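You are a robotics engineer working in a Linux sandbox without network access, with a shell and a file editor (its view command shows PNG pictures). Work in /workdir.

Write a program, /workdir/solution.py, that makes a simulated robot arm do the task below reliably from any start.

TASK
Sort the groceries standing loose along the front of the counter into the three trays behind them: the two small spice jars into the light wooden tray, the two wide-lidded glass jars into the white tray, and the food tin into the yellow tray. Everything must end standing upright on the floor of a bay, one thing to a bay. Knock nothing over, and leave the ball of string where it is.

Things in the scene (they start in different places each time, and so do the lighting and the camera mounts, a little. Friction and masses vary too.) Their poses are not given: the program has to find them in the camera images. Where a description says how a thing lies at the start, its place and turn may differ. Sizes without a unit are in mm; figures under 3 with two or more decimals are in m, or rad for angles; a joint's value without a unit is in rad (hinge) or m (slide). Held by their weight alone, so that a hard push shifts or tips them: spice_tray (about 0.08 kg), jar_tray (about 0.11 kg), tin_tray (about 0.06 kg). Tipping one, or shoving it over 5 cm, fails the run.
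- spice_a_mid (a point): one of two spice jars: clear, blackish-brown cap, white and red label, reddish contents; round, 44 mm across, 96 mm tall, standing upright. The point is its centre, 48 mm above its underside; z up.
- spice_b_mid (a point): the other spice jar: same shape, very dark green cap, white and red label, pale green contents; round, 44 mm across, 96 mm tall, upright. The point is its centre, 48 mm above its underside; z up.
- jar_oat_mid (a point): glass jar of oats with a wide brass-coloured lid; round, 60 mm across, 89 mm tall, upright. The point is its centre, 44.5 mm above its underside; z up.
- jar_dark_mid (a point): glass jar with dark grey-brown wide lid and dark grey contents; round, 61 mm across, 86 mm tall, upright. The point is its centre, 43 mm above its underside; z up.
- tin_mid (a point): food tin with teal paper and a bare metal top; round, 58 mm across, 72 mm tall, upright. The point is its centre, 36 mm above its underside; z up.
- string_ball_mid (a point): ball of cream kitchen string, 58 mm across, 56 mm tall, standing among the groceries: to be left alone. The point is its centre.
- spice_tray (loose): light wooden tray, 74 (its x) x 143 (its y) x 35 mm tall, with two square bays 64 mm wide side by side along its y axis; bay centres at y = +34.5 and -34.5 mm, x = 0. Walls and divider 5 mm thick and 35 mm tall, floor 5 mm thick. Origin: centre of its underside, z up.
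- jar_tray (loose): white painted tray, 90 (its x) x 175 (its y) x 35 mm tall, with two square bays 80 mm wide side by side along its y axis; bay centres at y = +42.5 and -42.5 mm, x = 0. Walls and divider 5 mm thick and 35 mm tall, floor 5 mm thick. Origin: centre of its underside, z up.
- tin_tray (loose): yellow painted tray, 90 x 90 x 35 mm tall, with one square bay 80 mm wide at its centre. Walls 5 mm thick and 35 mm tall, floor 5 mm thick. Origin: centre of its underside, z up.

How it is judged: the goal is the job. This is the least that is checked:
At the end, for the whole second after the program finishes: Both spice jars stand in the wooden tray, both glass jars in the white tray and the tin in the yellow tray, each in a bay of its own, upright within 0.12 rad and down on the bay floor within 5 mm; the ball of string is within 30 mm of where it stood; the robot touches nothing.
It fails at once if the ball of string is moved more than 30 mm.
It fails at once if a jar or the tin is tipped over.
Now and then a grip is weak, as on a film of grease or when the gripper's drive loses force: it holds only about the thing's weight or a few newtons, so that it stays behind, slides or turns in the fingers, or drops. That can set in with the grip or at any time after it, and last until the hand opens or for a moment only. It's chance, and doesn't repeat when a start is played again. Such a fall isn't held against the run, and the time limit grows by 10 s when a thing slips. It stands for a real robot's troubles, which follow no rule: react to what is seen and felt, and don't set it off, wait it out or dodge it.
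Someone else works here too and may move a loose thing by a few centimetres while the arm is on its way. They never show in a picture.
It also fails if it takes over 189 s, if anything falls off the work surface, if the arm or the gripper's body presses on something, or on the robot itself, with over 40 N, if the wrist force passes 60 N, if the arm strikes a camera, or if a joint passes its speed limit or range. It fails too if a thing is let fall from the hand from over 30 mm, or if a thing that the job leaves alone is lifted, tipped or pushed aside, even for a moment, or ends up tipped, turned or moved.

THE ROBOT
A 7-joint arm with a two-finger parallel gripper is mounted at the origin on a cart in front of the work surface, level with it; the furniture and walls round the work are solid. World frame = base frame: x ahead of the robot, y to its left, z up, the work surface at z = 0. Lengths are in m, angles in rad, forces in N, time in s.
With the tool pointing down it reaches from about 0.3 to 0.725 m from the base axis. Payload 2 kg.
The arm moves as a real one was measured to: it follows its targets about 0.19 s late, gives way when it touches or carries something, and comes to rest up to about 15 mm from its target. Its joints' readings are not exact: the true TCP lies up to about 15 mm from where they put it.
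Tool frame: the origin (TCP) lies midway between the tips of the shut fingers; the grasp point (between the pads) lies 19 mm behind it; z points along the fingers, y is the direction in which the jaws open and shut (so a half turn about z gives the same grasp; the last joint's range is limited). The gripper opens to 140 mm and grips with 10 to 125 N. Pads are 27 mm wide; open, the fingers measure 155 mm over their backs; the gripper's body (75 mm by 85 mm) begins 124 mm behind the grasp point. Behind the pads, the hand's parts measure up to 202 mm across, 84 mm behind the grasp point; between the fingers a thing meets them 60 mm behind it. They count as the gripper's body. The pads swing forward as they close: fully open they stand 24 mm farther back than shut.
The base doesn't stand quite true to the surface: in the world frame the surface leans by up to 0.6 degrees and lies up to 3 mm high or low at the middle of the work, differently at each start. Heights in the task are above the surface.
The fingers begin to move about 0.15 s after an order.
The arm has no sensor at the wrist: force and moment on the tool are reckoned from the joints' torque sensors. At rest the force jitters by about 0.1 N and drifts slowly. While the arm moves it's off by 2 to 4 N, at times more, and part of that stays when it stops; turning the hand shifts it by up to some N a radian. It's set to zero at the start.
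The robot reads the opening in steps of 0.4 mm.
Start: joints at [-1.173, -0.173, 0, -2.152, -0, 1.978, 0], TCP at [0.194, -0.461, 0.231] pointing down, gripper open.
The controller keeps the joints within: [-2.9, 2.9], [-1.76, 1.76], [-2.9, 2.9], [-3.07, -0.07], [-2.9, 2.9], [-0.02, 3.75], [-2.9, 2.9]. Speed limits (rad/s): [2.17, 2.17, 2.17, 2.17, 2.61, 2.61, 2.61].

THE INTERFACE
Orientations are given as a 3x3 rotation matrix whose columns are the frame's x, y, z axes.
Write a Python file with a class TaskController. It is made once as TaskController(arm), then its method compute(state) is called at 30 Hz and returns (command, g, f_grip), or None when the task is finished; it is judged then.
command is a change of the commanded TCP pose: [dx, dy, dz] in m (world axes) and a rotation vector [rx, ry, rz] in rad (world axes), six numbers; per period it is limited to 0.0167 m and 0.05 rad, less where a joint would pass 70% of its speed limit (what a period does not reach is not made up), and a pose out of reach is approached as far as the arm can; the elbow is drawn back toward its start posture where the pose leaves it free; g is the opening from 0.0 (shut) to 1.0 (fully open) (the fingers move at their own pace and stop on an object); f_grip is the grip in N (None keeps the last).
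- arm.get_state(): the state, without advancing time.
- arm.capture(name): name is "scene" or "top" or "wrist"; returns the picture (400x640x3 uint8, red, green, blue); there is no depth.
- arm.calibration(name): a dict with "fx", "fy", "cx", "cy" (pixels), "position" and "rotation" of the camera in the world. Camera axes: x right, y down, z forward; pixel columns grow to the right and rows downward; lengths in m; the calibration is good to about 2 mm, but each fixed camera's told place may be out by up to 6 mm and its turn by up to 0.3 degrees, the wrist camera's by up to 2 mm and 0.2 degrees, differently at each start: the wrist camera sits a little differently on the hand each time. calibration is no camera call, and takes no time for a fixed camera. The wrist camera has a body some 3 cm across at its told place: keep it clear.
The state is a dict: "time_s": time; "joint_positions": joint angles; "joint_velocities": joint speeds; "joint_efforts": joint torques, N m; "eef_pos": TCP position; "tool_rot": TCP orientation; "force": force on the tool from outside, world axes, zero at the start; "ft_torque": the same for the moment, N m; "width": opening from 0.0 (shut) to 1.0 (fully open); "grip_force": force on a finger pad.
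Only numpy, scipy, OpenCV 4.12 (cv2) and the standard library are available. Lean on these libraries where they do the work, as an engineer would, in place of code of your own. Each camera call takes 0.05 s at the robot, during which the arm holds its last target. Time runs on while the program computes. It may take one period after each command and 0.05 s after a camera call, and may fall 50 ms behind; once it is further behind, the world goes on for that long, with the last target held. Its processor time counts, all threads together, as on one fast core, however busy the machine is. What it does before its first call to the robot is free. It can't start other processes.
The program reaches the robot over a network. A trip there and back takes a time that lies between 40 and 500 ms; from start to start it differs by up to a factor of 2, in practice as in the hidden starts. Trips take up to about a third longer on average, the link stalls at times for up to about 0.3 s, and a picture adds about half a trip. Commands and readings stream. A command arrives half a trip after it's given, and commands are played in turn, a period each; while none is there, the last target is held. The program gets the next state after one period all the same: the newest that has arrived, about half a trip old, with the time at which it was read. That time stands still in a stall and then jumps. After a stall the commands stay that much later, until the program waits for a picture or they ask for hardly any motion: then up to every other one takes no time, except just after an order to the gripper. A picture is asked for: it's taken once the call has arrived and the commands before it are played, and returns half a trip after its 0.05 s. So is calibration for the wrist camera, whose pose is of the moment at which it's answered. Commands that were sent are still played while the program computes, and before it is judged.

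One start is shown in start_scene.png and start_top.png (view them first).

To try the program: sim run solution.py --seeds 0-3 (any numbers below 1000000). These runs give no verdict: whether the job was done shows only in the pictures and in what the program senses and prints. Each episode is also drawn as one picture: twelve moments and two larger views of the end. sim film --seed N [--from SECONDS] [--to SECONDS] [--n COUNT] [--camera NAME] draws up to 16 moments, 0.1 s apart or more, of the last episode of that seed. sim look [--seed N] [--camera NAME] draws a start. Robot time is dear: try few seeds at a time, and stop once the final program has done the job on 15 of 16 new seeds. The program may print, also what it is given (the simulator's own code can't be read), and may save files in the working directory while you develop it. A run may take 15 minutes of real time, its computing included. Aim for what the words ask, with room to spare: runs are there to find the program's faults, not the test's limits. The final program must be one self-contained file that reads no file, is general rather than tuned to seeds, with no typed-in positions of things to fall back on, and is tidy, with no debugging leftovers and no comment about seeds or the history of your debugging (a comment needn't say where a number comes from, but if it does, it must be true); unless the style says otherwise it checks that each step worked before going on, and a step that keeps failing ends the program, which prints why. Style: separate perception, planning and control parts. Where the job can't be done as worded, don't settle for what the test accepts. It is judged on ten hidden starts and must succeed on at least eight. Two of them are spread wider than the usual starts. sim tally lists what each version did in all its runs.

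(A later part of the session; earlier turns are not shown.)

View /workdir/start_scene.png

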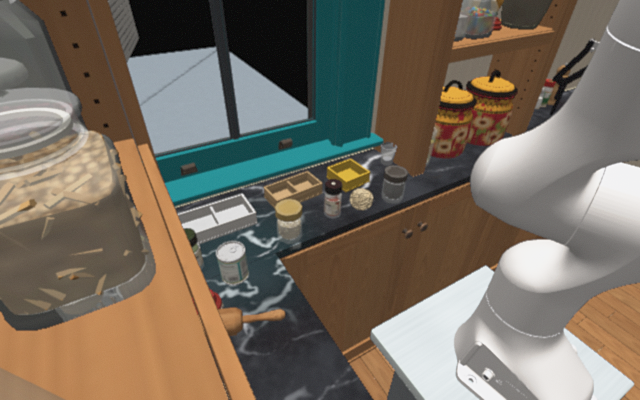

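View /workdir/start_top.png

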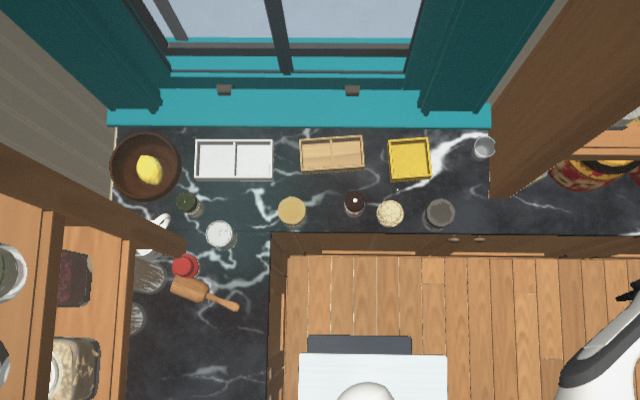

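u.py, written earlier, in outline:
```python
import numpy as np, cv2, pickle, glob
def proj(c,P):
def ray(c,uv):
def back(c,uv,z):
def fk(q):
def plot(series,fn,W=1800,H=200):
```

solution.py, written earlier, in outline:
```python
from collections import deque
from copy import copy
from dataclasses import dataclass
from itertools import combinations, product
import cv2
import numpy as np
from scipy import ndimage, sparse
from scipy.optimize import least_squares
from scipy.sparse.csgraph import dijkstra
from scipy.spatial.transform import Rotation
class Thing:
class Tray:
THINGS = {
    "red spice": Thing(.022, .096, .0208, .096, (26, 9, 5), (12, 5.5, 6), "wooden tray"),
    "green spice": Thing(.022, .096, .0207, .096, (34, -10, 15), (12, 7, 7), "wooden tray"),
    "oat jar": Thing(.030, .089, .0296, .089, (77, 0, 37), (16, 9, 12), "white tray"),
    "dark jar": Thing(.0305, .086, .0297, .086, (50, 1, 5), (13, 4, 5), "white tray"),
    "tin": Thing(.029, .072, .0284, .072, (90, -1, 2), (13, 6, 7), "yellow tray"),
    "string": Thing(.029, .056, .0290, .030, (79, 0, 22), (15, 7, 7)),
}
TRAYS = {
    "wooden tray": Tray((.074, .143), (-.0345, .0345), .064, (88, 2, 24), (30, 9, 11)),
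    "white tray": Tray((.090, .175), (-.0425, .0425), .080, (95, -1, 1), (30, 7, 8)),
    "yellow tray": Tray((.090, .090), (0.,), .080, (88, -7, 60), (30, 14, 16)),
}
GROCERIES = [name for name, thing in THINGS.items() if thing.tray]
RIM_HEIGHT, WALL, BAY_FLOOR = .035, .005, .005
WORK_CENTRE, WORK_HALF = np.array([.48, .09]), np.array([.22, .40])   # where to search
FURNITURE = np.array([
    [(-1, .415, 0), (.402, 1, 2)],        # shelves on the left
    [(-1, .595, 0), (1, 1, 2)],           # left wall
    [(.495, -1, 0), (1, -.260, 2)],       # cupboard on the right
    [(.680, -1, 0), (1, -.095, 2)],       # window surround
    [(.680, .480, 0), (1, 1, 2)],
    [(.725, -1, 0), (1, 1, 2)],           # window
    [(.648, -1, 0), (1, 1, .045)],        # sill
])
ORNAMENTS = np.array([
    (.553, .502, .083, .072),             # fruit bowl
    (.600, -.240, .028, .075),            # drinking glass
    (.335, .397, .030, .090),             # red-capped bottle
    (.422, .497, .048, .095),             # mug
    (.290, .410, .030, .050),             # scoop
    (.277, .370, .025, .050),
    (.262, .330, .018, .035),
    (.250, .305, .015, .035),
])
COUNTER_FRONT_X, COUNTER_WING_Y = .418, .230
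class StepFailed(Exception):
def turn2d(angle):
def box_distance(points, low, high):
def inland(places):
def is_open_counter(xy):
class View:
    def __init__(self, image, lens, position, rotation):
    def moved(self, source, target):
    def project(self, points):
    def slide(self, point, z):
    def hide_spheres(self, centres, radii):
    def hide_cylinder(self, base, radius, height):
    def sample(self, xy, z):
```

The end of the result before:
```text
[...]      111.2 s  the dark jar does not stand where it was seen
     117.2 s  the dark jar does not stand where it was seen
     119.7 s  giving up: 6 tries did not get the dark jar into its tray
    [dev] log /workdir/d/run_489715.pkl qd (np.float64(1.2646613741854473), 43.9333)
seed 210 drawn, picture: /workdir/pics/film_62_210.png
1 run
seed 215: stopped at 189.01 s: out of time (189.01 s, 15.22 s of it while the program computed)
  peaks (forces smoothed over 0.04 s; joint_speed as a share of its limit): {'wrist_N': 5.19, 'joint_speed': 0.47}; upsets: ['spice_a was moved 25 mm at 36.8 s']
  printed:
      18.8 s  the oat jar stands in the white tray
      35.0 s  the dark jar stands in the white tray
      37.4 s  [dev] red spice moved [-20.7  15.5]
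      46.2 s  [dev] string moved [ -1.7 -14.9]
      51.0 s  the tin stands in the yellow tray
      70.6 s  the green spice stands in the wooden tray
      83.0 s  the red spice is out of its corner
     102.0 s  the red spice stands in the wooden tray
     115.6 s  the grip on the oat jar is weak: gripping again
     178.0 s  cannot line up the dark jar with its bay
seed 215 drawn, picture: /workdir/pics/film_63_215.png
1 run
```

```bash
cd /workdir && sim film --seed 215 --from 104.5 --to 104.6 --n 1 --camera top; sim look --seed 215 --camera top; cat > t15.py <<'E'
from u import *
from solution import *
D=load('d/run_489715.pkl')
P=[p for p in D['pics'] if p[0]=='wrist' and 85<p[2]['time_s']<93]
L=[l for l in D['looks'] if 85<l[0]<93]
for n,im,st in P[:3]:
    R=st['tool_rot'];v=View(im,D['lens'],st['eef_pos']+R@D['mount'][0],R@D['mount'][1])
    l=min(L,key=lambda l:abs(l[0]-st['time_s']));xy=l[4]['dark jar']+l[2][:2];t=THINGS['dark jar']
    print(l[1],find_lids(v,t,xy,.06,.086+l[2][2]),fit_lid(v,t,xy,.086+l[2][2]))
    print(v.sample(grid(.02,.01)+xy,.086)[0].reshape(-1,3).mean(0))
cv2.imwrite('m.png',np.hstack([P[0][1],[p for p in D['pics'] if p[0]=='top'][-1][1]])[...,::-1])
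E
python3 t15.py
```

View /workdir/m.png

```text
picture: /workdir/pics/part_5_215.png
picture: /workdir/pics/look_39.png
[ 0.4745 -0.2111  0.155  -0.5236  0.3   ] [Sighting(point=array([ 0.4754, -0.2056,  0.0866]), yaw=np.float64(0.0), score=np.float64(0.4102038312731082), seen=np.float64(1.0)), Sighting(point=array([ 0.4546, -0.1866,  0.0809]), yaw=np.float64(0.0), score=np.float64(0.24550955080564305), seen=np.float64(1.0))] Sighting(point=array([ 0.4733, -0.2045,  0.0899]), yaw=np.float64(0.0), score=np.float64(0.688653290271759), seen=np.float64(1.0))
[59.754   0.948   6.9417]
[ 0.4745 -0.2111  0.155  -0.5236  0.3   ] [Sighting(point=array([ 0.4731, -0.2046,  0.0903]), yaw=np.float64(0.0), score=np.float64(0.6168386751165684), seen=np.float64(1.0)), Sighting(point=array([ 0.4562, -0.187 ,  0.0938]), yaw=np.float64(0.0), score=np.float64(0.2544086759862433), seen=np.float64(1.0))] Sighting(point=array([ 0.4731, -0.2046,  0.0903]), yaw=np.float64(0.0), score=np.float64(0.6926507353782654), seen=np.float64(1.0))
[59.3923  0.9387  6.9098]
[ 0.4745 -0.2111  0.155  -0.5236  0.3   ] [Sighting(point=array([ 0.4856, -0.2123,  0.0737]), yaw=np.float64(0.0), score=np.float64(0.2886643391848418), seen=np.float64(1.0)), Sighting(point=array([ 0.4585, -0.1897,  0.0886]), yaw=np.float64(0.0), score=np.float64(0.2260363189686295), seen=np.float64(1.0))] Sighting(point=array([ 0.4736, -0.2053,  0.0906]), yaw=np.float64(0.0), score=np.float64(0.6901825666427612), seen=np.float64(1.0))
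[59.4654  1.0691  6.8958]
```

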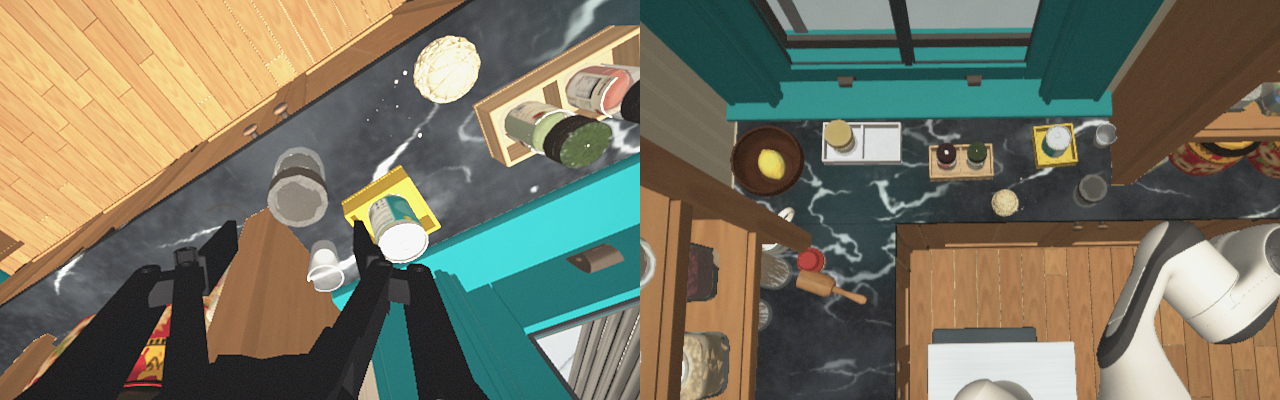

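View /workdir/pics/part_5_215.png

```bash
cd /workdir && python3 - <<'E'
from u import *
D=load('d/run_489715.pkl')
for l in D['looks']:
    if 'string' in l[3]: print(round(l[0],1),l[1][:2],l[3]['string'],l[2])
print(D['looks'][0][6][0]['string'])
E
ls d d/old; sim look --help | head -20; sim run --help | head -30
```

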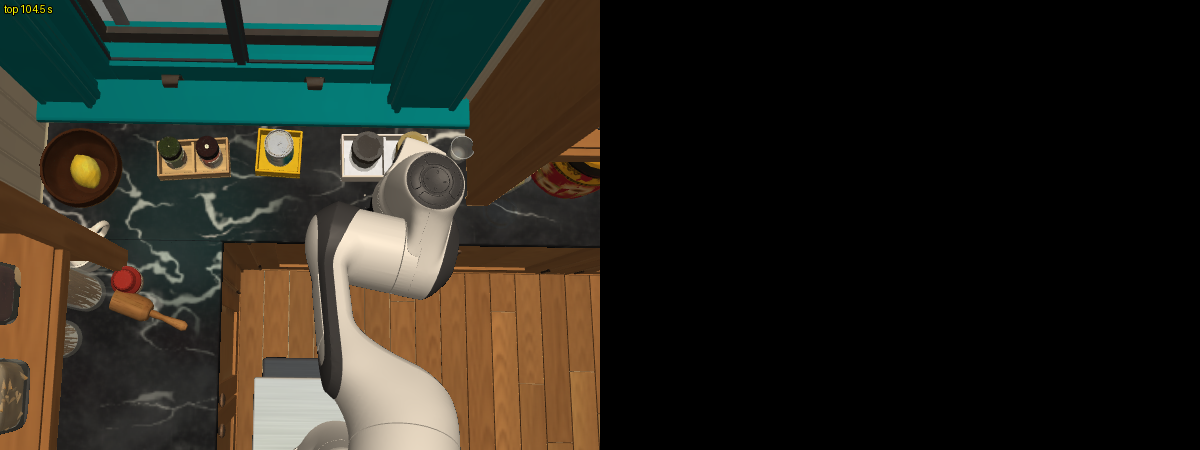

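```text
4.9 [0.4714 0.0733] (np.float64(0.7624923597302353), np.float64(0.95), array([0.0189, 0.0075]), array([ 0.4605, -0.0215,  0.0448])) [-0.0113 -0.0091  0.0018]
34.0 [0.4729 0.1162] (np.float64(0.8721297184626261), np.float64(0.75), array([-0.0129, -0.0104]), array([ 0.4549, -0.0204,  0.0477])) [-0.0003  0.0066  0.0007]
36.9 [0.5529 0.0356] (np.float64(0.8519927114248276), np.float64(1.0), array([0., 0.]), array([ 0.4568, -0.0256,  0.0365])) [ 0.0001  0.0047 -0.0003]
37.9 [0.5532 0.0325] (np.float64(0.8712955137093862), np.float64(1.0), array([0., 0.]), array([ 0.4563, -0.0255,  0.0365])) [0.0001 0.0049 0.0009]
42.6 [0.553  0.0336] (np.float64(0.8659744501113892), np.float64(1.0), array([0., 0.]), array([ 0.4553, -0.0273,  0.0361])) [ 0.0004  0.0038 -0.0023]
72.2 [0.468  0.1258] (np.float64(0.604222420973097), np.float64(1.0), array([0., 0.]), array([ 0.4629, -0.023 ,  0.0407])) [0.0068 0.008  0.0045]
74.7 [ 0.5213 -0.0468] (np.float64(0.8823418021202087), np.float64(1.0), array([0., 0.]), array([ 0.4573, -0.0225,  0.0406])) [ 0.0033  0.0065 -0.0007]
83.0 [ 0.5869 -0.1435] (np.float64(0.8484474961147752), np.float64(0.7166666666666667), array([0., 0.]), array([ 0.4531, -0.0288,  0.0382])) [-0.0008  0.0025  0.0047]
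[ 0.454  -0.0266]
d:
old
p2.pkl
probe_1799221058.62.pkl
q.pkl
run_489268.pkl
run_489715.pkl
run_490188.pkl
tops.pkl

d/old:
run_488157.pkl
run_488857.pkl
run_489191.pkl
run_489268.pkl
run_489369.pkl
run_489764.pkl
run_489827.pkl
run_489977.pkl
run_490002.pkl
run_490053.pkl
run_490326.pkl
run_490353.pkl
run_490569.pkl
run_490621.pkl
run_490690.pkl
run_490764.pkl
run_491459.pkl
run_492031.pkl
run_492783.pkl
usage: sim look [-h] [--seed SEED] [--camera CAMERA]

options:
  -h, --help       show this help message and exit
  --seed SEED
  --camera CAMERA
usage: sim run [-h] [--seeds SEEDS] [--film] program

positional arguments:
  program

options:
  -h, --help     show this help message and exit
  --seeds SEEDS
  --film
```

```bash
cd /workdir && cat dev.py > dev2.py && cat >> dev2.py <<'E'
_sv=TaskController.survey
def _survey(s):
    before=dict(s.world.things),dict(s.world.trays)
    _sv(s)
    if before[0]:
        np.set_printoptions(precision=3); print(before,'\n',s.world.things,s.world.trays)
        raise StepFailed('dev stop')
TaskController.survey=_survey
E
sim run dev2.py --seeds 215 2>&1 | tail -16; python3 - <<'E'
from u import *
D=load('d/run_489715.pkl')
for l in D['looks'][:4]:
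    print(round(l[0],1),l[1][:2],l[2],l[6][2]);
    for n,v in l[3].items():
        old=l[6][0][n] if n in l[6][0] else l[6][1][n][0]
        print('   ',n,round(v[0],2),round(v[1],2),v[3][:2]-old,v[3][2])
E
```

```text
  printed:
      18.9 s  the oat jar stands in the white tray
      35.0 s  the dark jar stands in the white tray
      37.4 s  [dev] red spice moved [-20.7  15.4]
      41.2 s  the grip on the tin is weak: gripping again
      48.5 s  [dev] string moved [ -1.  -14.1]
      53.3 s  the tin stands in the yellow tray
      72.8 s  the green spice stands in the wooden tray
      85.3 s  the red spice is out of its corner
     104.5 s  the red spice stands in the wooden tray
    ({'red spice': array([0.58 , 0.256]), 'green spice': array([0.577, 0.326]), 'oat jar': array([ 0.59 , -0.135]), 'dark jar': array([ 0.589, -0.051]), 'tin': array([0.596, 0.12 ]), 'string': array([ 0.445, -0.029])}, {'wooden tray': (array([0.577, 0.29 ]), np.float64(0.08526075111499364)), 'white tray': (array([ 0.589, -0.093]), np.float64(0.03948090923960574)), 'yellow tray': (array([0.594, 0.119]), np.float64(-0.03720078686947824))}) 
     {'red spice': array([0.583, 0.258]), 'green spice': array([0.581, 0.328]), 'oat jar': array([ 0.591, -0.138]), 'dark jar': array([ 0.591, -0.052]), 'tin': array([0.597, 0.121]), 'string': array([ 0.447, -0.015])} {'wooden tray': (array([ 0.58 , -0.078]), np.float64(0.014724612547820093)), 'white tray': (array([ 0.587, -0.092]), np.float64(0.0153005095305299)), 'yellow tray': (array([0.593, 0.121]), np.float64(-0.05651594809645449))}
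     109.1 s  giving up: dev stop
    [dev] log /workdir/d/run_488397.pkl qd (np.float64(0.9910645274344903), 55.65)
seed 215 drawn, picture: /workdir/pics/film_64_215.png
1 run
4.9 [0.4714 0.0733] [-0.0113 -0.0091  0.0018] [0. 0. 0.]
    red spice 0.93 1.0 [-0.0119 -0.0096] 0.09787725828299576
    string 0.76 0.95 [0.0065 0.0052] 0.04481728466316098
9.4 [0.4461 0.0497] [0.0021 0.0049 0.0032] [-0.0113 -0.0091  0.0018]
    wooden tray 0.85 0.66 [0.0045 0.0073] 0.03844443879354517
12.3 [0.546  0.1055] [0.0054 0.0034 0.0005] [0.0021 0.0049 0.0032]
    wooden tray 0.87 0.37 [0.0066 0.0028] 0.03583713909208103
    white tray 0.91 0.77 [0.0035 0.0046] 0.03344431693071226
13.4 [0.549  0.0985] [ 0.0053  0.0039 -0.0001] [0.0054 0.0034 0.0005]
    wooden tray 0.86 0.39 [0.0057 0.0036] 0.03527351037142995
    white tray 0.93 0.73 [0.0039 0.0049] 0.033173582284425074
```

```bash
cd /workdir && cat > t16.py <<'E'
from u import *
import solution as S
from solution import *
D=load('d/run_488397.pkl')
T=[p for p in D['pics'] if p[0]=='top']
v=View(T[-1][1],D['top'],D['top']['position'],D['top']['rotation'])
o=S.tray_resemblance
def tr(view,tray,s):
    r=o(view,tray,s);print(tray.size,s.point,round(s.yaw,2),round(s.score,2),round(s.seen,2),round(r,2));return r
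S.tray_resemblance=tr
w=WorldMap();w.survey(v)
print(tr(v,TRAYS['wooden tray'],fit:=find_tray(v,TRAYS['wooden tray'],np.array([.577,.29]),.03,.035,np.arange(-.2,.21,.1))))
print(v.sample(np.array([[[.577+.0345,.29],[.577-.0345,.29],[.577,.29],[.589+.0425,-.093],[.589,-.093]]]),.035)[0])
cv2.imwrite('m.png',np.vstack([cv2.resize(t[1][80:240,60:560],None,fx=3,fy=3) for t in (T[0],T[-1])])[...,::-1])
E
python3 t16.py
```

View /workdir/m.png

```text
(0.074, 0.143) [ 0.5689 -0.0728  0.0761] 0.01 0.67 0.61 0.59
(0.074, 0.143) [ 0.5683 -0.0988  0.0797] 0.01 0.69 0.51 0.54
(0.074, 0.143) [ 0.569  -0.0886  0.0767] 0.01 0.64 0.5 0.36
(0.09, 0.175) [ 0.5861 -0.0914  0.0369] 0.02 0.93 0.71 0.92
(0.09, 0.175) [ 0.5845 -0.0801  0.0414] 0.01 0.68 0.7 0.73
(0.09, 0.09) [0.5915 0.1206 0.04  ] -0.06 0.96 0.9 0.89
(0.09, 0.09) [0.5916 0.1206 0.0396] -0.06 0.95 0.9 0.89
(0.09, 0.09) [0.5726 0.1205 0.0597] -0.06 0.52 0.82 0.6
(0.09, 0.09) [0.5915 0.1206 0.0402] -0.06 0.95 0.9 0.89
(0.074, 0.143) [0.5762 0.2899 0.0445] 0.07 0.91 0.74 0.88
(0.074, 0.143) [0.5771 0.2907 0.0411] 0.07 0.91 0.74 0.88
(0.074, 0.143) [0.5763 0.2803 0.046 ] 0.07 0.66 0.74 0.69
(0.074, 0.143) [0.5763 0.29   0.0439] 0.07 0.9 0.74 0.88
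(0.074, 0.143) [0.5771 0.2907 0.0411] 0.07 0.8 0.74 0.88
0.8829885482377244
[[[62.9378  7.7902 27.8877]
  [63.9848  5.3943 26.8115]
  [78.5089  2.8107 31.4718]
  [59.4366 -1.0444  4.2594]
  [95.4115 -0.6655  0.4058]]]
```

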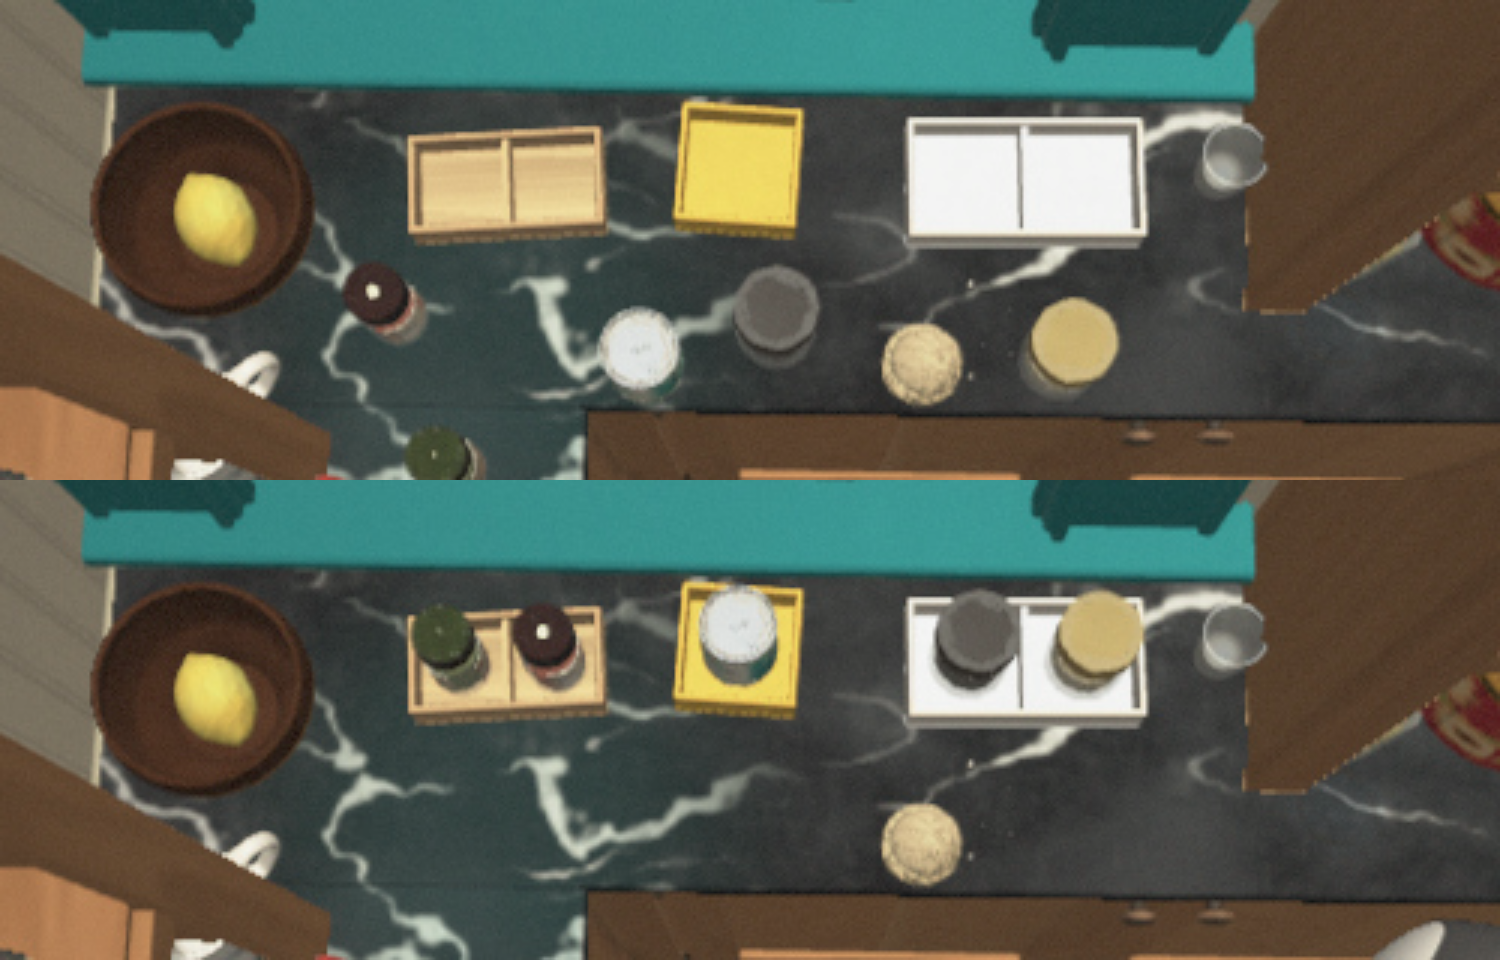

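```bash
cd /workdir && cp solution.py v13.py && cat > t17.py <<'E'
# stress test of perception on logged pictures; usage: t17.py module [top|lid]
from u import *
import sys,importlib,collections,v13
from multiprocessing import Pool
M=importlib.import_module(sys.argv[1]);TH=M.THINGS
AUG=[(1,1,1),(.78,.78,.78),(1.22,1.22,1.22),(1.07,1,.92),(.93,1,1.08)]
def aug(im,g): return np.clip(im*np.array(g),0,255).astype('u1')
def top(a):
    f,k,im,c,prev=a;out=[];ref=None
    for g in AUG:
      for usep in ([0,1] if prev else [0]):
        w=M.WorldMap()
        if usep: w.things,w.trays=dict(prev[0]),dict(prev[1])
        m=w.survey(M.View(aug(im,g),c,c['position'],c['rotation']))
        p=dict(w.things);p.update({n:t[0] for n,t in w.trays.items()})
        if ref is None:
            ref=p
            if prev: ref=dict(prev[0]);ref.update({n:t[0] for n,t in prev[1].items()});ref['string']=p.get('string',ref['string'])
        bad=[(n,int(1e3*np.linalg.norm(p[n]-ref[n]))) for n in p if n in ref and np.linalg.norm(p[n]-ref[n])>(.011 if prev else .005)]
        if m or bad: out.append((f,k,g,usep,m,bad))
    return out
def lid(f):
    D=load(f);out=[];rs=np.random.RandomState(0)
    for L in D['looks']:
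        n_,im,st=min(D['pics'],key=lambda p:abs(p[2]['time_s']-L[0]));R=st['tool_rot'];g=st['eef_pos']-.019*R[:,2]
        def view(gain):
            v=M.View(aug(im,gain),D['lens'],st['eef_pos']+R@D['mount'][0],R@D['mount'][1])
            fs=M.finger_spheres(st['width']*.14);v.hide_spheres(g+fs[:,:3]@R.T,fs[:,3]);return v
        if st['grip_force']>1: continue
        w=M.WorldMap();w.things={k:a for k,a in L[4].items() if k in TH};w.trays=dict(L[5])
        n=min(M.GROCERIES,key=lambda n:np.linalg.norm(w.things[n]-L[1][:2]));xy=w.things[n]+L[2][:2];z=w._lid(n)[2]+L[2][2]
        ref=v13.fit_lid(view(AUG[0]),TH[n],xy,z)
        if not ref or ref.score<.5: out.append(('noref',n,f,L[0]));continue
        for gain in AUG:
            v=view(gain)
            for d in (.004,.025):
                a=rs.rand()*7;s=M.find_lids(v,TH[n],xy+d*np.array([np.cos(a),np.sin(a)]),.06,z)
                ok=[q.score for q in s if np.linalg.norm(q.point-ref.point)<.006];no=[q.score for q in s if np.linalg.norm(q.point[:2]-ref.point[:2])>.01]
                out.append((n,d,max(ok,default=0),max(no,default=0),f,L[0],gain))
    return out
F=[f for f in glob.glob('d/run*.pkl')+glob.glob('d/old/run*.pkl')]
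if 'top' in sys.argv:
    tops,c=pickle.load(open('d/tops.pkl','rb'));J=[('tops',k,im,c,None) for k,im in enumerate(tops)]
    for f in F:
        D=load(f);T=[p for p in D['pics'] if p[0]=='top'];J.append((f,0,T[0][1],D['top'],None))
        if len(T)>1:
            L=[l for l in D['looks'] if l[0]<T[1][2]['time_s']][-1];J.append((f,1,T[1][1],D['top'],({k:a for k,a in L[4].items() if k in TH},L[5])))
    R=sum(Pool(4).map(top,J),[]);[print(*r) for r in R];print(len(R),'bad of',len(J),'pictures')
if 'lid' in sys.argv:
    R=sum(Pool(4).map(lid,F),[]);[print(r) for r in R if r[0]=='noref']
    for n in M.GROCERIES:
        for d,th in ((.004,.45),(.025,.6)):
            a=np.array([r[2:4] for r in R if r[0]==n and r[1]==d]);print(n,d,len(a),'missed',(a[:,0]<th).sum(),'false>.6',(a[:,1]>.6).sum(),'false wins',((a[:,1]>a[:,0])&(a[:,1]>.45)).sum(),np.percentile(a[:,0],[1,10,50]))
    pickle.dump(R,open('d/lid.pkl','wb'))
E
export OMP_NUM_THREADS=1; nproc; time python3 t17.py v13 top lid
```

```text
1
tops 0 (1.07, 1, 0.92) 0 ['dark jar', 'tin'] [('string', 113), ('wooden tray', 208)]
tops 1 (1.22, 1.22, 1.22) 0 [] [('dark jar', 10)]
tops 1 (1.07, 1, 0.92) 0 ['dark jar', 'tin'] [('string', 95), ('wooden tray', 233)]
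tops 2 (1.07, 1, 0.92) 0 [] [('wooden tray', 237)]
tops 3 (1.07, 1, 0.92) 0 ['dark jar'] []
tops 4 (1.07, 1, 0.92) 0 [] [('wooden tray', 239)]
tops 4 (0.93, 1, 1.08) 0 [] [('string', 403)]
tops 5 (1.07, 1, 0.92) 0 [] [('wooden tray', 349)]
tops 6 (1.22, 1.22, 1.22) 0 [] [('dark jar', 13)]
tops 6 (1.07, 1, 0.92) 0 ['dark jar'] [('wooden tray', 337)]
tops 7 (1.07, 1, 0.92) 0 [] [('wooden tray', 217)]
tops 8 (1.07, 1, 0.92) 0 [] [('wooden tray', 391)]
tops 10 (1.07, 1, 0.92) 0 ['dark jar'] [('wooden tray', 189)]
tops 11 (1.07, 1, 0.92) 0 ['dark jar'] [('wooden tray', 361)]
tops 12 (0.78, 0.78, 0.78) 0 ['tin'] [('dark jar', 393)]
tops 12 (1.07, 1, 0.92) 0 [] [('wooden tray', 167)]
tops 13 (1.07, 1, 0.92) 0 ['dark jar'] [('wooden tray', 207)]
tops 14 (1.22, 1.22, 1.22) 0 [] [('dark jar', 13)]
tops 14 (1.07, 1, 0.92) 0 ['dark jar'] [('wooden tray', 196)]
tops 15 (1.22, 1.22, 1.22) 0 [] [('dark jar', 14)]
tops 15 (1.07, 1, 0.92) 0 ['dark jar'] [('wooden tray', 398)]
tops 16 (1.07, 1, 0.92) 0 [] [('wooden tray', 223)]
tops 17 (1.07, 1, 0.92) 0 ['dark jar'] [('wooden tray', 363)]
tops 17 (0.93, 1, 1.08) 0 ['red spice'] []
tops 18 (1.07, 1, 0.92) 0 ['tin'] [('string', 96), ('wooden tray', 337)]
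tops 19 (0.78, 0.78, 0.78) 0 ['tin'] []
tops 19 (1.07, 1, 0.92) 0 [] [('wooden tray', 206)]
tops 20 (0.78, 0.78, 0.78) 0 ['tin'] []
tops 20 (1.07, 1, 0.92) 0 ['dark jar', 'tin'] [('string', 532)]
tops 21 (1.22, 1.22, 1.22) 0 ['dark jar'] []
tops 21 (1.07, 1, 0.92) 0 [] [('dark jar', 243), ('wooden tray', 333)]
tops 21 (0.93, 1, 1.08) 0 ['oat jar'] [('string', 102)]
tops 23 (1.22, 1.22, 1.22) 0 ['dark jar'] []
tops 23 (1.07, 1, 0.92) 0 ['dark jar', 'tin'] [('string', 107), ('wooden tray', 222)]
tops 24 (0.78, 0.78, 0.78) 0 ['tin'] []
tops 24 (1.07, 1, 0.92) 0 [] [('wooden tray', 219)]
tops 25 (1.07, 1, 0.92) 0 [] [('wooden tray', 296)]
tops 26 (1.07, 1, 0.92) 0 ['dark jar'] [('wooden tray', 245)]
tops 27 (1.07, 1, 0.92) 0 [] [('wooden tray', 172)]
tops 28 (0.78, 0.78, 0.78) 0 ['tin'] []
tops 28 (1.07, 1, 0.92) 0 ['dark jar'] [('wooden tray', 208)]
tops 29 (1.07, 1, 0.92) 0 [] [('wooden tray', 232)]
tops 30 (1.07, 1, 0.92) 0 [] [('dark jar', 179), ('wooden tray', 356)]
tops 31 (1.07, 1, 0.92) 0 [] [('wooden tray', 230)]
tops 32 (0.78, 0.78, 0.78) 0 ['tin'] [('dark jar', 172)]
tops 32 (1.07, 1, 0.92) 0 [] [('wooden tray', 424)]
tops 33 (1.07, 1, 0.92) 0 ['dark jar'] [('wooden tray', 248)]
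tops 34 (0.78, 0.78, 0.78) 0 ['oat jar', 'tin'] [('dark jar', 202)]
tops 34 (1.07, 1, 0.92) 0 ['dark jar'] [('wooden tray', 338)]
tops 35 (1.22, 1.22, 1.22) 0 [] [('dark jar', 10)]
tops 35 (1.07, 1, 0.92) 0 ['dark jar'] [('wooden tray', 328)]
d/run_488397.pkl 0 (0.78, 0.78, 0.78) 0 ['tin'] []
d/run_488397.pkl 0 (1.07, 1, 0.92) 0 [] [('wooden tray', 369)]
d/run_488397.pkl 1 (1, 1, 1) 0 [] [('wooden tray', 368)]
d/run_488397.pkl 1 (1, 1, 1) 1 [] [('wooden tray', 368)]
d/run_488397.pkl 1 (0.78, 0.78, 0.78) 0 ['tin'] [('dark jar', 171)]
d/run_488397.pkl 1 (1.07, 1, 0.92) 0 [] [('wooden tray', 368)]
d/run_488397.pkl 1 (1.07, 1, 0.92) 1 [] [('wooden tray', 368)]
d/run_489268.pkl 0 (1.22, 1.22, 1.22) 0 ['dark jar'] []
d/run_489268.pkl 0 (1.07, 1, 0.92) 0 [] [('dark jar', 244), ('wooden tray', 347)]
d/run_489268.pkl 1 (1.22, 1.22, 1.22) 0 ['dark jar'] []
d/run_489268.pkl 1 (1.22, 1.22, 1.22) 1 [] [('dark jar', 11)]
d/run_489268.pkl 1 (1.07, 1, 0.92) 0 ['dark jar', 'wooden tray'] []
d/run_489268.pkl 1 (1.07, 1, 0.92) 1 [] [('dark jar', 11), ('wooden tray', 360)]
d/run_489715.pkl 0 (1.07, 1, 0.92) 0 [] [('wooden tray', 227)]
d/run_489715.pkl 1 (0.78, 0.78, 0.78) 0 ['tin'] []
d/run_489715.pkl 1 (1.07, 1, 0.92) 0 [] [('wooden tray', 214)]
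d/run_489715.pkl 1 (1.07, 1, 0.92) 1 [] [('wooden tray', 214)]
d/run_490188.pkl 0 (1.22, 1.22, 1.22) 0 [] [('dark jar', 10)]
d/run_490188.pkl 0 (1.07, 1, 0.92) 0 ['dark jar'] [('wooden tray', 224)]
d/run_490188.pkl 1 (0.78, 0.78, 0.78) 0 ['tin'] [('dark jar', 357)]
d/run_490188.pkl 1 (1.07, 1, 0.92) 0 ['dark jar'] [('wooden tray', 222)]
d/run_490188.pkl 1 (1.07, 1, 0.92) 1 [] [('wooden tray', 222)]
d/old/run_490326.pkl 0 (1.07, 1, 0.92) 0 ['dark jar'] [('wooden tray', 187)]
d/old/run_490053.pkl 0 (1.22, 1.22, 1.22) 0 ['dark jar'] []
d/old/run_490053.pkl 0 (1.07, 1, 0.92) 0 ['dark jar', 'tin'] [('oat jar', 305), ('string', 108), ('wooden tray', 221)]
d/old/run_490053.pkl 1 (1, 1, 1) 0 [] [('wooden tray', 199)]
d/old/run_490053.pkl 1 (1, 1, 1) 1 [] [('wooden tray', 199)]
d/old/run_490053.pkl 1 (0.78, 0.78, 0.78) 0 ['tin'] [('dark jar', 177)]
d/old/run_490053.pkl 1 (0.78, 0.78, 0.78) 1 ['tin'] [('dark jar', 177)]
d/old/run_490053.pkl 1 (1.22, 1.22, 1.22) 0 ['dark jar'] []
d/old/run_490053.pkl 1 (1.07, 1, 0.92) 0 ['dark jar', 'tin', 'wooden tray', 'white tray'] [('oat jar', 139), ('string', 239)]
d/old/run_490053.pkl 1 (1.07, 1, 0.92) 1 ['dark jar', 'tin', 'white tray'] [('wooden tray', 224)]
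d/old/run_490764.pkl 0 (1.22, 1.22, 1.22) 0 [] [('dark jar', 13)]
d/old/run_490764.pkl 0 (1.07, 1, 0.92) 0 ['dark jar'] [('wooden tray', 200)]
d/old/run_490764.pkl 1 (1.07, 1, 0.92) 0 ['dark jar', 'tin', 'wooden tray', 'white tray'] [('oat jar', 452), ('string', 117)]
d/old/run_490764.pkl 1 (1.07, 1, 0.92) 1 ['dark jar'] [('wooden tray', 185)]
d/old/run_489764.pkl 0 (1.07, 1, 0.92) 0 ['tin'] [('string', 96), ('wooden tray', 336)]
d/old/run_489764.pkl 1 (0.78, 0.78, 0.78) 0 ['tin'] [('dark jar', 222)]
d/old/run_489764.pkl 1 (1.22, 1.22, 1.22) 0 [] [('dark jar', 17)]
d/old/run_489764.pkl 1 (1.22, 1.22, 1.22) 1 [] [('dark jar', 17)]
d/old/run_489764.pkl 1 (1.07, 1, 0.92) 0 ['dark jar', 'tin'] [('string', 151), ('wooden tray', 336)]
d/old/run_489764.pkl 1 (1.07, 1, 0.92) 1 ['dark jar', 'tin'] [('wooden tray', 336)]
d/old/run_489268.pkl 0 (1.22, 1.22, 1.22) 0 ['dark jar'] []
d/old/run_489268.pkl 0 (1.07, 1, 0.92) 0 [] [('dark jar', 244), ('wooden tray', 347)]
d/old/run_489268.pkl 1 (1.07, 1, 0.92) 0 ['dark jar', 'wooden tray'] []
d/old/run_489268.pkl 1 (1.07, 1, 0.92) 1 [] [('dark jar', 11), ('wooden tray', 360)]
d/old/run_489827.pkl 0 (1.22, 1.22, 1.22) 0 [] [('dark jar', 12)]
d/old/run_489827.pkl 0 (1.07, 1, 0.92) 0 ['dark jar'] [('wooden tray', 323)]
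d/old/run_489827.pkl 1 (1.07, 1, 0.92) 0 [] [('wooden tray', 323)]
d/old/run_489827.pkl 1 (1.07, 1, 0.92) 1 [] [('wooden tray', 323)]
d/old/run_489827.pkl 1 (0.93, 1, 1.08) 0 ['red spice'] []
d/old/run_490569.pkl 0 (1.07, 1, 0.92) 0 [] [('wooden tray', 221)]
d/old/run_490569.pkl 1 (1.07, 1, 0.92) 0 ['dark jar'] []
d/old/run_490569.pkl 1 (1.07, 1, 0.92) 1 [] [('wooden tray', 223)]
d/old/run_490569.pkl 1 (0.93, 1, 1.08) 0 ['oat jar'] [('string', 116)]
d/old/run_488857.pkl 1 (0.78, 0.78, 0.78) 0 ['tin'] [('dark jar', 154)]
d/old/run_488157.pkl 0 (1.07, 1, 0.92) 0 [] [('wooden tray', 217)]
d/old/run_488157.pkl 1 (0.78, 0.78, 0.78) 0 ['tin'] [('dark jar', 234)]
d/old/run_488157.pkl 1 (1.07, 1, 0.92) 0 [] [('wooden tray', 216)]
d/old/run_488157.pkl 1 (1.07, 1, 0.92) 1 [] [('wooden tray', 216)]
d/old/run_492031.pkl 0 (1.07, 1, 0.92) 0 [] [('wooden tray', 393)]
d/old/run_492031.pkl 1 (0.78, 0.78, 0.78) 0 ['tin'] [('dark jar', 205)]
d/old/run_492031.pkl 1 (0.78, 0.78, 0.78) 1 ['tin'] [('dark jar', 205)]
d/old/run_492031.pkl 1 (1.07, 1, 0.92) 0 [] [('wooden tray', 378)]
d/old/run_492031.pkl 1 (1.07, 1, 0.92) 1 [] [('wooden tray', 378)]
d/old/run_492031.pkl 1 (0.93, 1, 1.08) 0 ['dark jar'] []
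d/old/run_490002.pkl 0 (1.07, 1, 0.92) 0 ['dark jar'] [('wooden tray', 237)]
d/old/run_490002.pkl 0 (0.93, 1, 1.08) 0 [] [('string', 333)]
d/old/run_490002.pkl 1 (0.78, 0.78, 0.78) 0 ['tin'] [('dark jar', 122)]
d/old/run_490002.pkl 1 (1.07, 1, 0.92) 0 ['dark jar'] [('wooden tray', 239)]
d/old/run_490002.pkl 1 (1.07, 1, 0.92) 1 [] [('wooden tray', 239)]
d/old/run_491459.pkl 0 (1.22, 1.22, 1.22) 0 [] [('dark jar', 13)]
d/old/run_491459.pkl 0 (1.07, 1, 0.92) 0 [] [('dark jar', 260), ('wooden tray', 398)]
d/old/run_491459.pkl 1 (0.78, 0.78, 0.78) 0 ['dark jar'] []
d/old/run_491459.pkl 1 (1.07, 1, 0.92) 0 ['dark jar'] [('wooden tray', 399)]
d/old/run_491459.pkl 1 (1.07, 1, 0.92) 1 [] [('dark jar', 16), ('wooden tray', 399)]
d/old/run_490353.pkl 0 (1.07, 1, 0.92) 0 ['dark jar'] []
d/old/run_490353.pkl 1 (1.07, 1, 0.92) 0 ['dark jar'] []
d/old/run_490353.pkl 1 (1.07, 1, 0.92) 1 [] [('dark jar', 15)]
d/old/run_489191.pkl 0 (1.07, 1, 0.92) 0 ['dark jar'] [('wooden tray', 360)]
d/old/run_489191.pkl 1 (1.07, 1, 0.92) 0 ['dark jar'] []
d/old/run_489191.pkl 1 (1.07, 1, 0.92) 1 ['dark jar'] []
d/old/run_489977.pkl 0 (1.07, 1, 0.92) 0 ['dark jar'] [('wooden tray', 208)]
d/old/run_489977.pkl 1 (0.78, 0.78, 0.78) 0 ['tin'] [('dark jar', 243)]
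d/old/run_489977.pkl 1 (1.07, 1, 0.92) 0 ['dark jar'] [('wooden tray', 183)]
d/old/run_489977.pkl 1 (1.07, 1, 0.92) 1 [] [('wooden tray', 208)]
d/old/run_492783.pkl 0 (1.07, 1, 0.92) 0 ['dark jar'] [('wooden tray', 362)]
d/old/run_492783.pkl 0 (0.93, 1, 1.08) 0 ['red spice'] []
d/old/run_492783.pkl 1 (0.78, 0.78, 0.78) 0 ['tin'] [('dark jar', 134)]
d/old/run_492783.pkl 1 (1.07, 1, 0.92) 0 [] [('wooden tray', 363)]
d/old/run_492783.pkl 1 (1.07, 1, 0.92) 1 [] [('wooden tray', 363)]
d/old/run_492783.pkl 1 (0.93, 1, 1.08) 0 ['dark jar'] []
d/old/run_489369.pkl 0 (0.78, 0.78, 0.78) 0 ['tin'] []
d/old/run_489369.pkl 0 (1.07, 1, 0.92) 0 ['dark jar', 'tin'] [('string', 533), ('wooden tray', 373)]
d/old/run_489369.pkl 1 (0.78, 0.78, 0.78) 0 ['tin'] [('dark jar', 225)]
d/old/run_489369.pkl 1 (0.78, 0.78, 0.78) 1 ['tin'] [('dark jar', 225)]
d/old/run_489369.pkl 1 (1.07, 1, 0.92) 0 ['dark jar', 'tin'] [('string', 348)]
d/old/run_489369.pkl 1 (1.07, 1, 0.92) 1 ['dark jar'] []
d/old/run_490621.pkl 0 (0.78, 0.78, 0.78) 0 ['tin'] []
d/old/run_490621.pkl 0 (1.07, 1, 0.92) 0 [] [('wooden tray', 206)]
d/old/run_490621.pkl 1 (0.78, 0.78, 0.78) 0 ['tin'] [('dark jar', 467)]
d/old/run_490621.pkl 1 (1.07, 1, 0.92) 0 [] [('wooden tray', 205)]
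d/old/run_490621.pkl 1 (1.07, 1, 0.92) 1 [] [('wooden tray', 205)]
d/old/run_490690.pkl 0 (0.78, 0.78, 0.78) 0 ['tin'] [('dark jar', 398)]
d/old/run_490690.pkl 0 (1.07, 1, 0.92) 0 [] [('wooden tray', 169)]
d/old/run_490690.pkl 1 (0.78, 0.78, 0.78) 0 ['tin'] [('dark jar', 220)]
d/old/run_490690.pkl 1 (1.07, 1, 0.92) 0 [] [('wooden tray', 194)]
d/old/run_490690.pkl 1 (1.07, 1, 0.92) 1 [] [('wooden tray', 194)]
159 bad of 81 pictures
red spice 0.004 280 missed 10 false>.6 0 false wins 0 [0.     0.7179 0.9223]
red spice 0.025 280 missed 18 false>.6 0 false wins 0 [0.     0.7193 0.9232]
green spice 0.004 240 missed 21 false>.6 0 false wins 0 [0.     0.5156 0.8359]
green spice 0.025 240 missed 37 false>.6 0 false wins 0 [0.     0.5008 0.836 ]
oat jar 0.004 250 missed 30 false>.6 1 false wins 0 [0.     0.4292 0.8683]
oat jar 0.025 250 missed 42 false>.6 0 false wins 0 [0.     0.4236 0.8682]
dark jar 0.004 330 missed 129 false>.6 0 false wins 0 [0.     0.     0.6601]
dark jar 0.025 330 missed 154 false>.6 0 false wins 0 [0.     0.     0.6771]
tin 0.004 280 missed 25 false>.6 0 false wins 0 [0.2868 0.4915 0.8041]
tin 0.025 280 missed 64 false>.6 0 false wins 0 [0.2854 0.4891 0.8027]

real	3m14.353s
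user	11m4.270s
sys	0m2.442s
```

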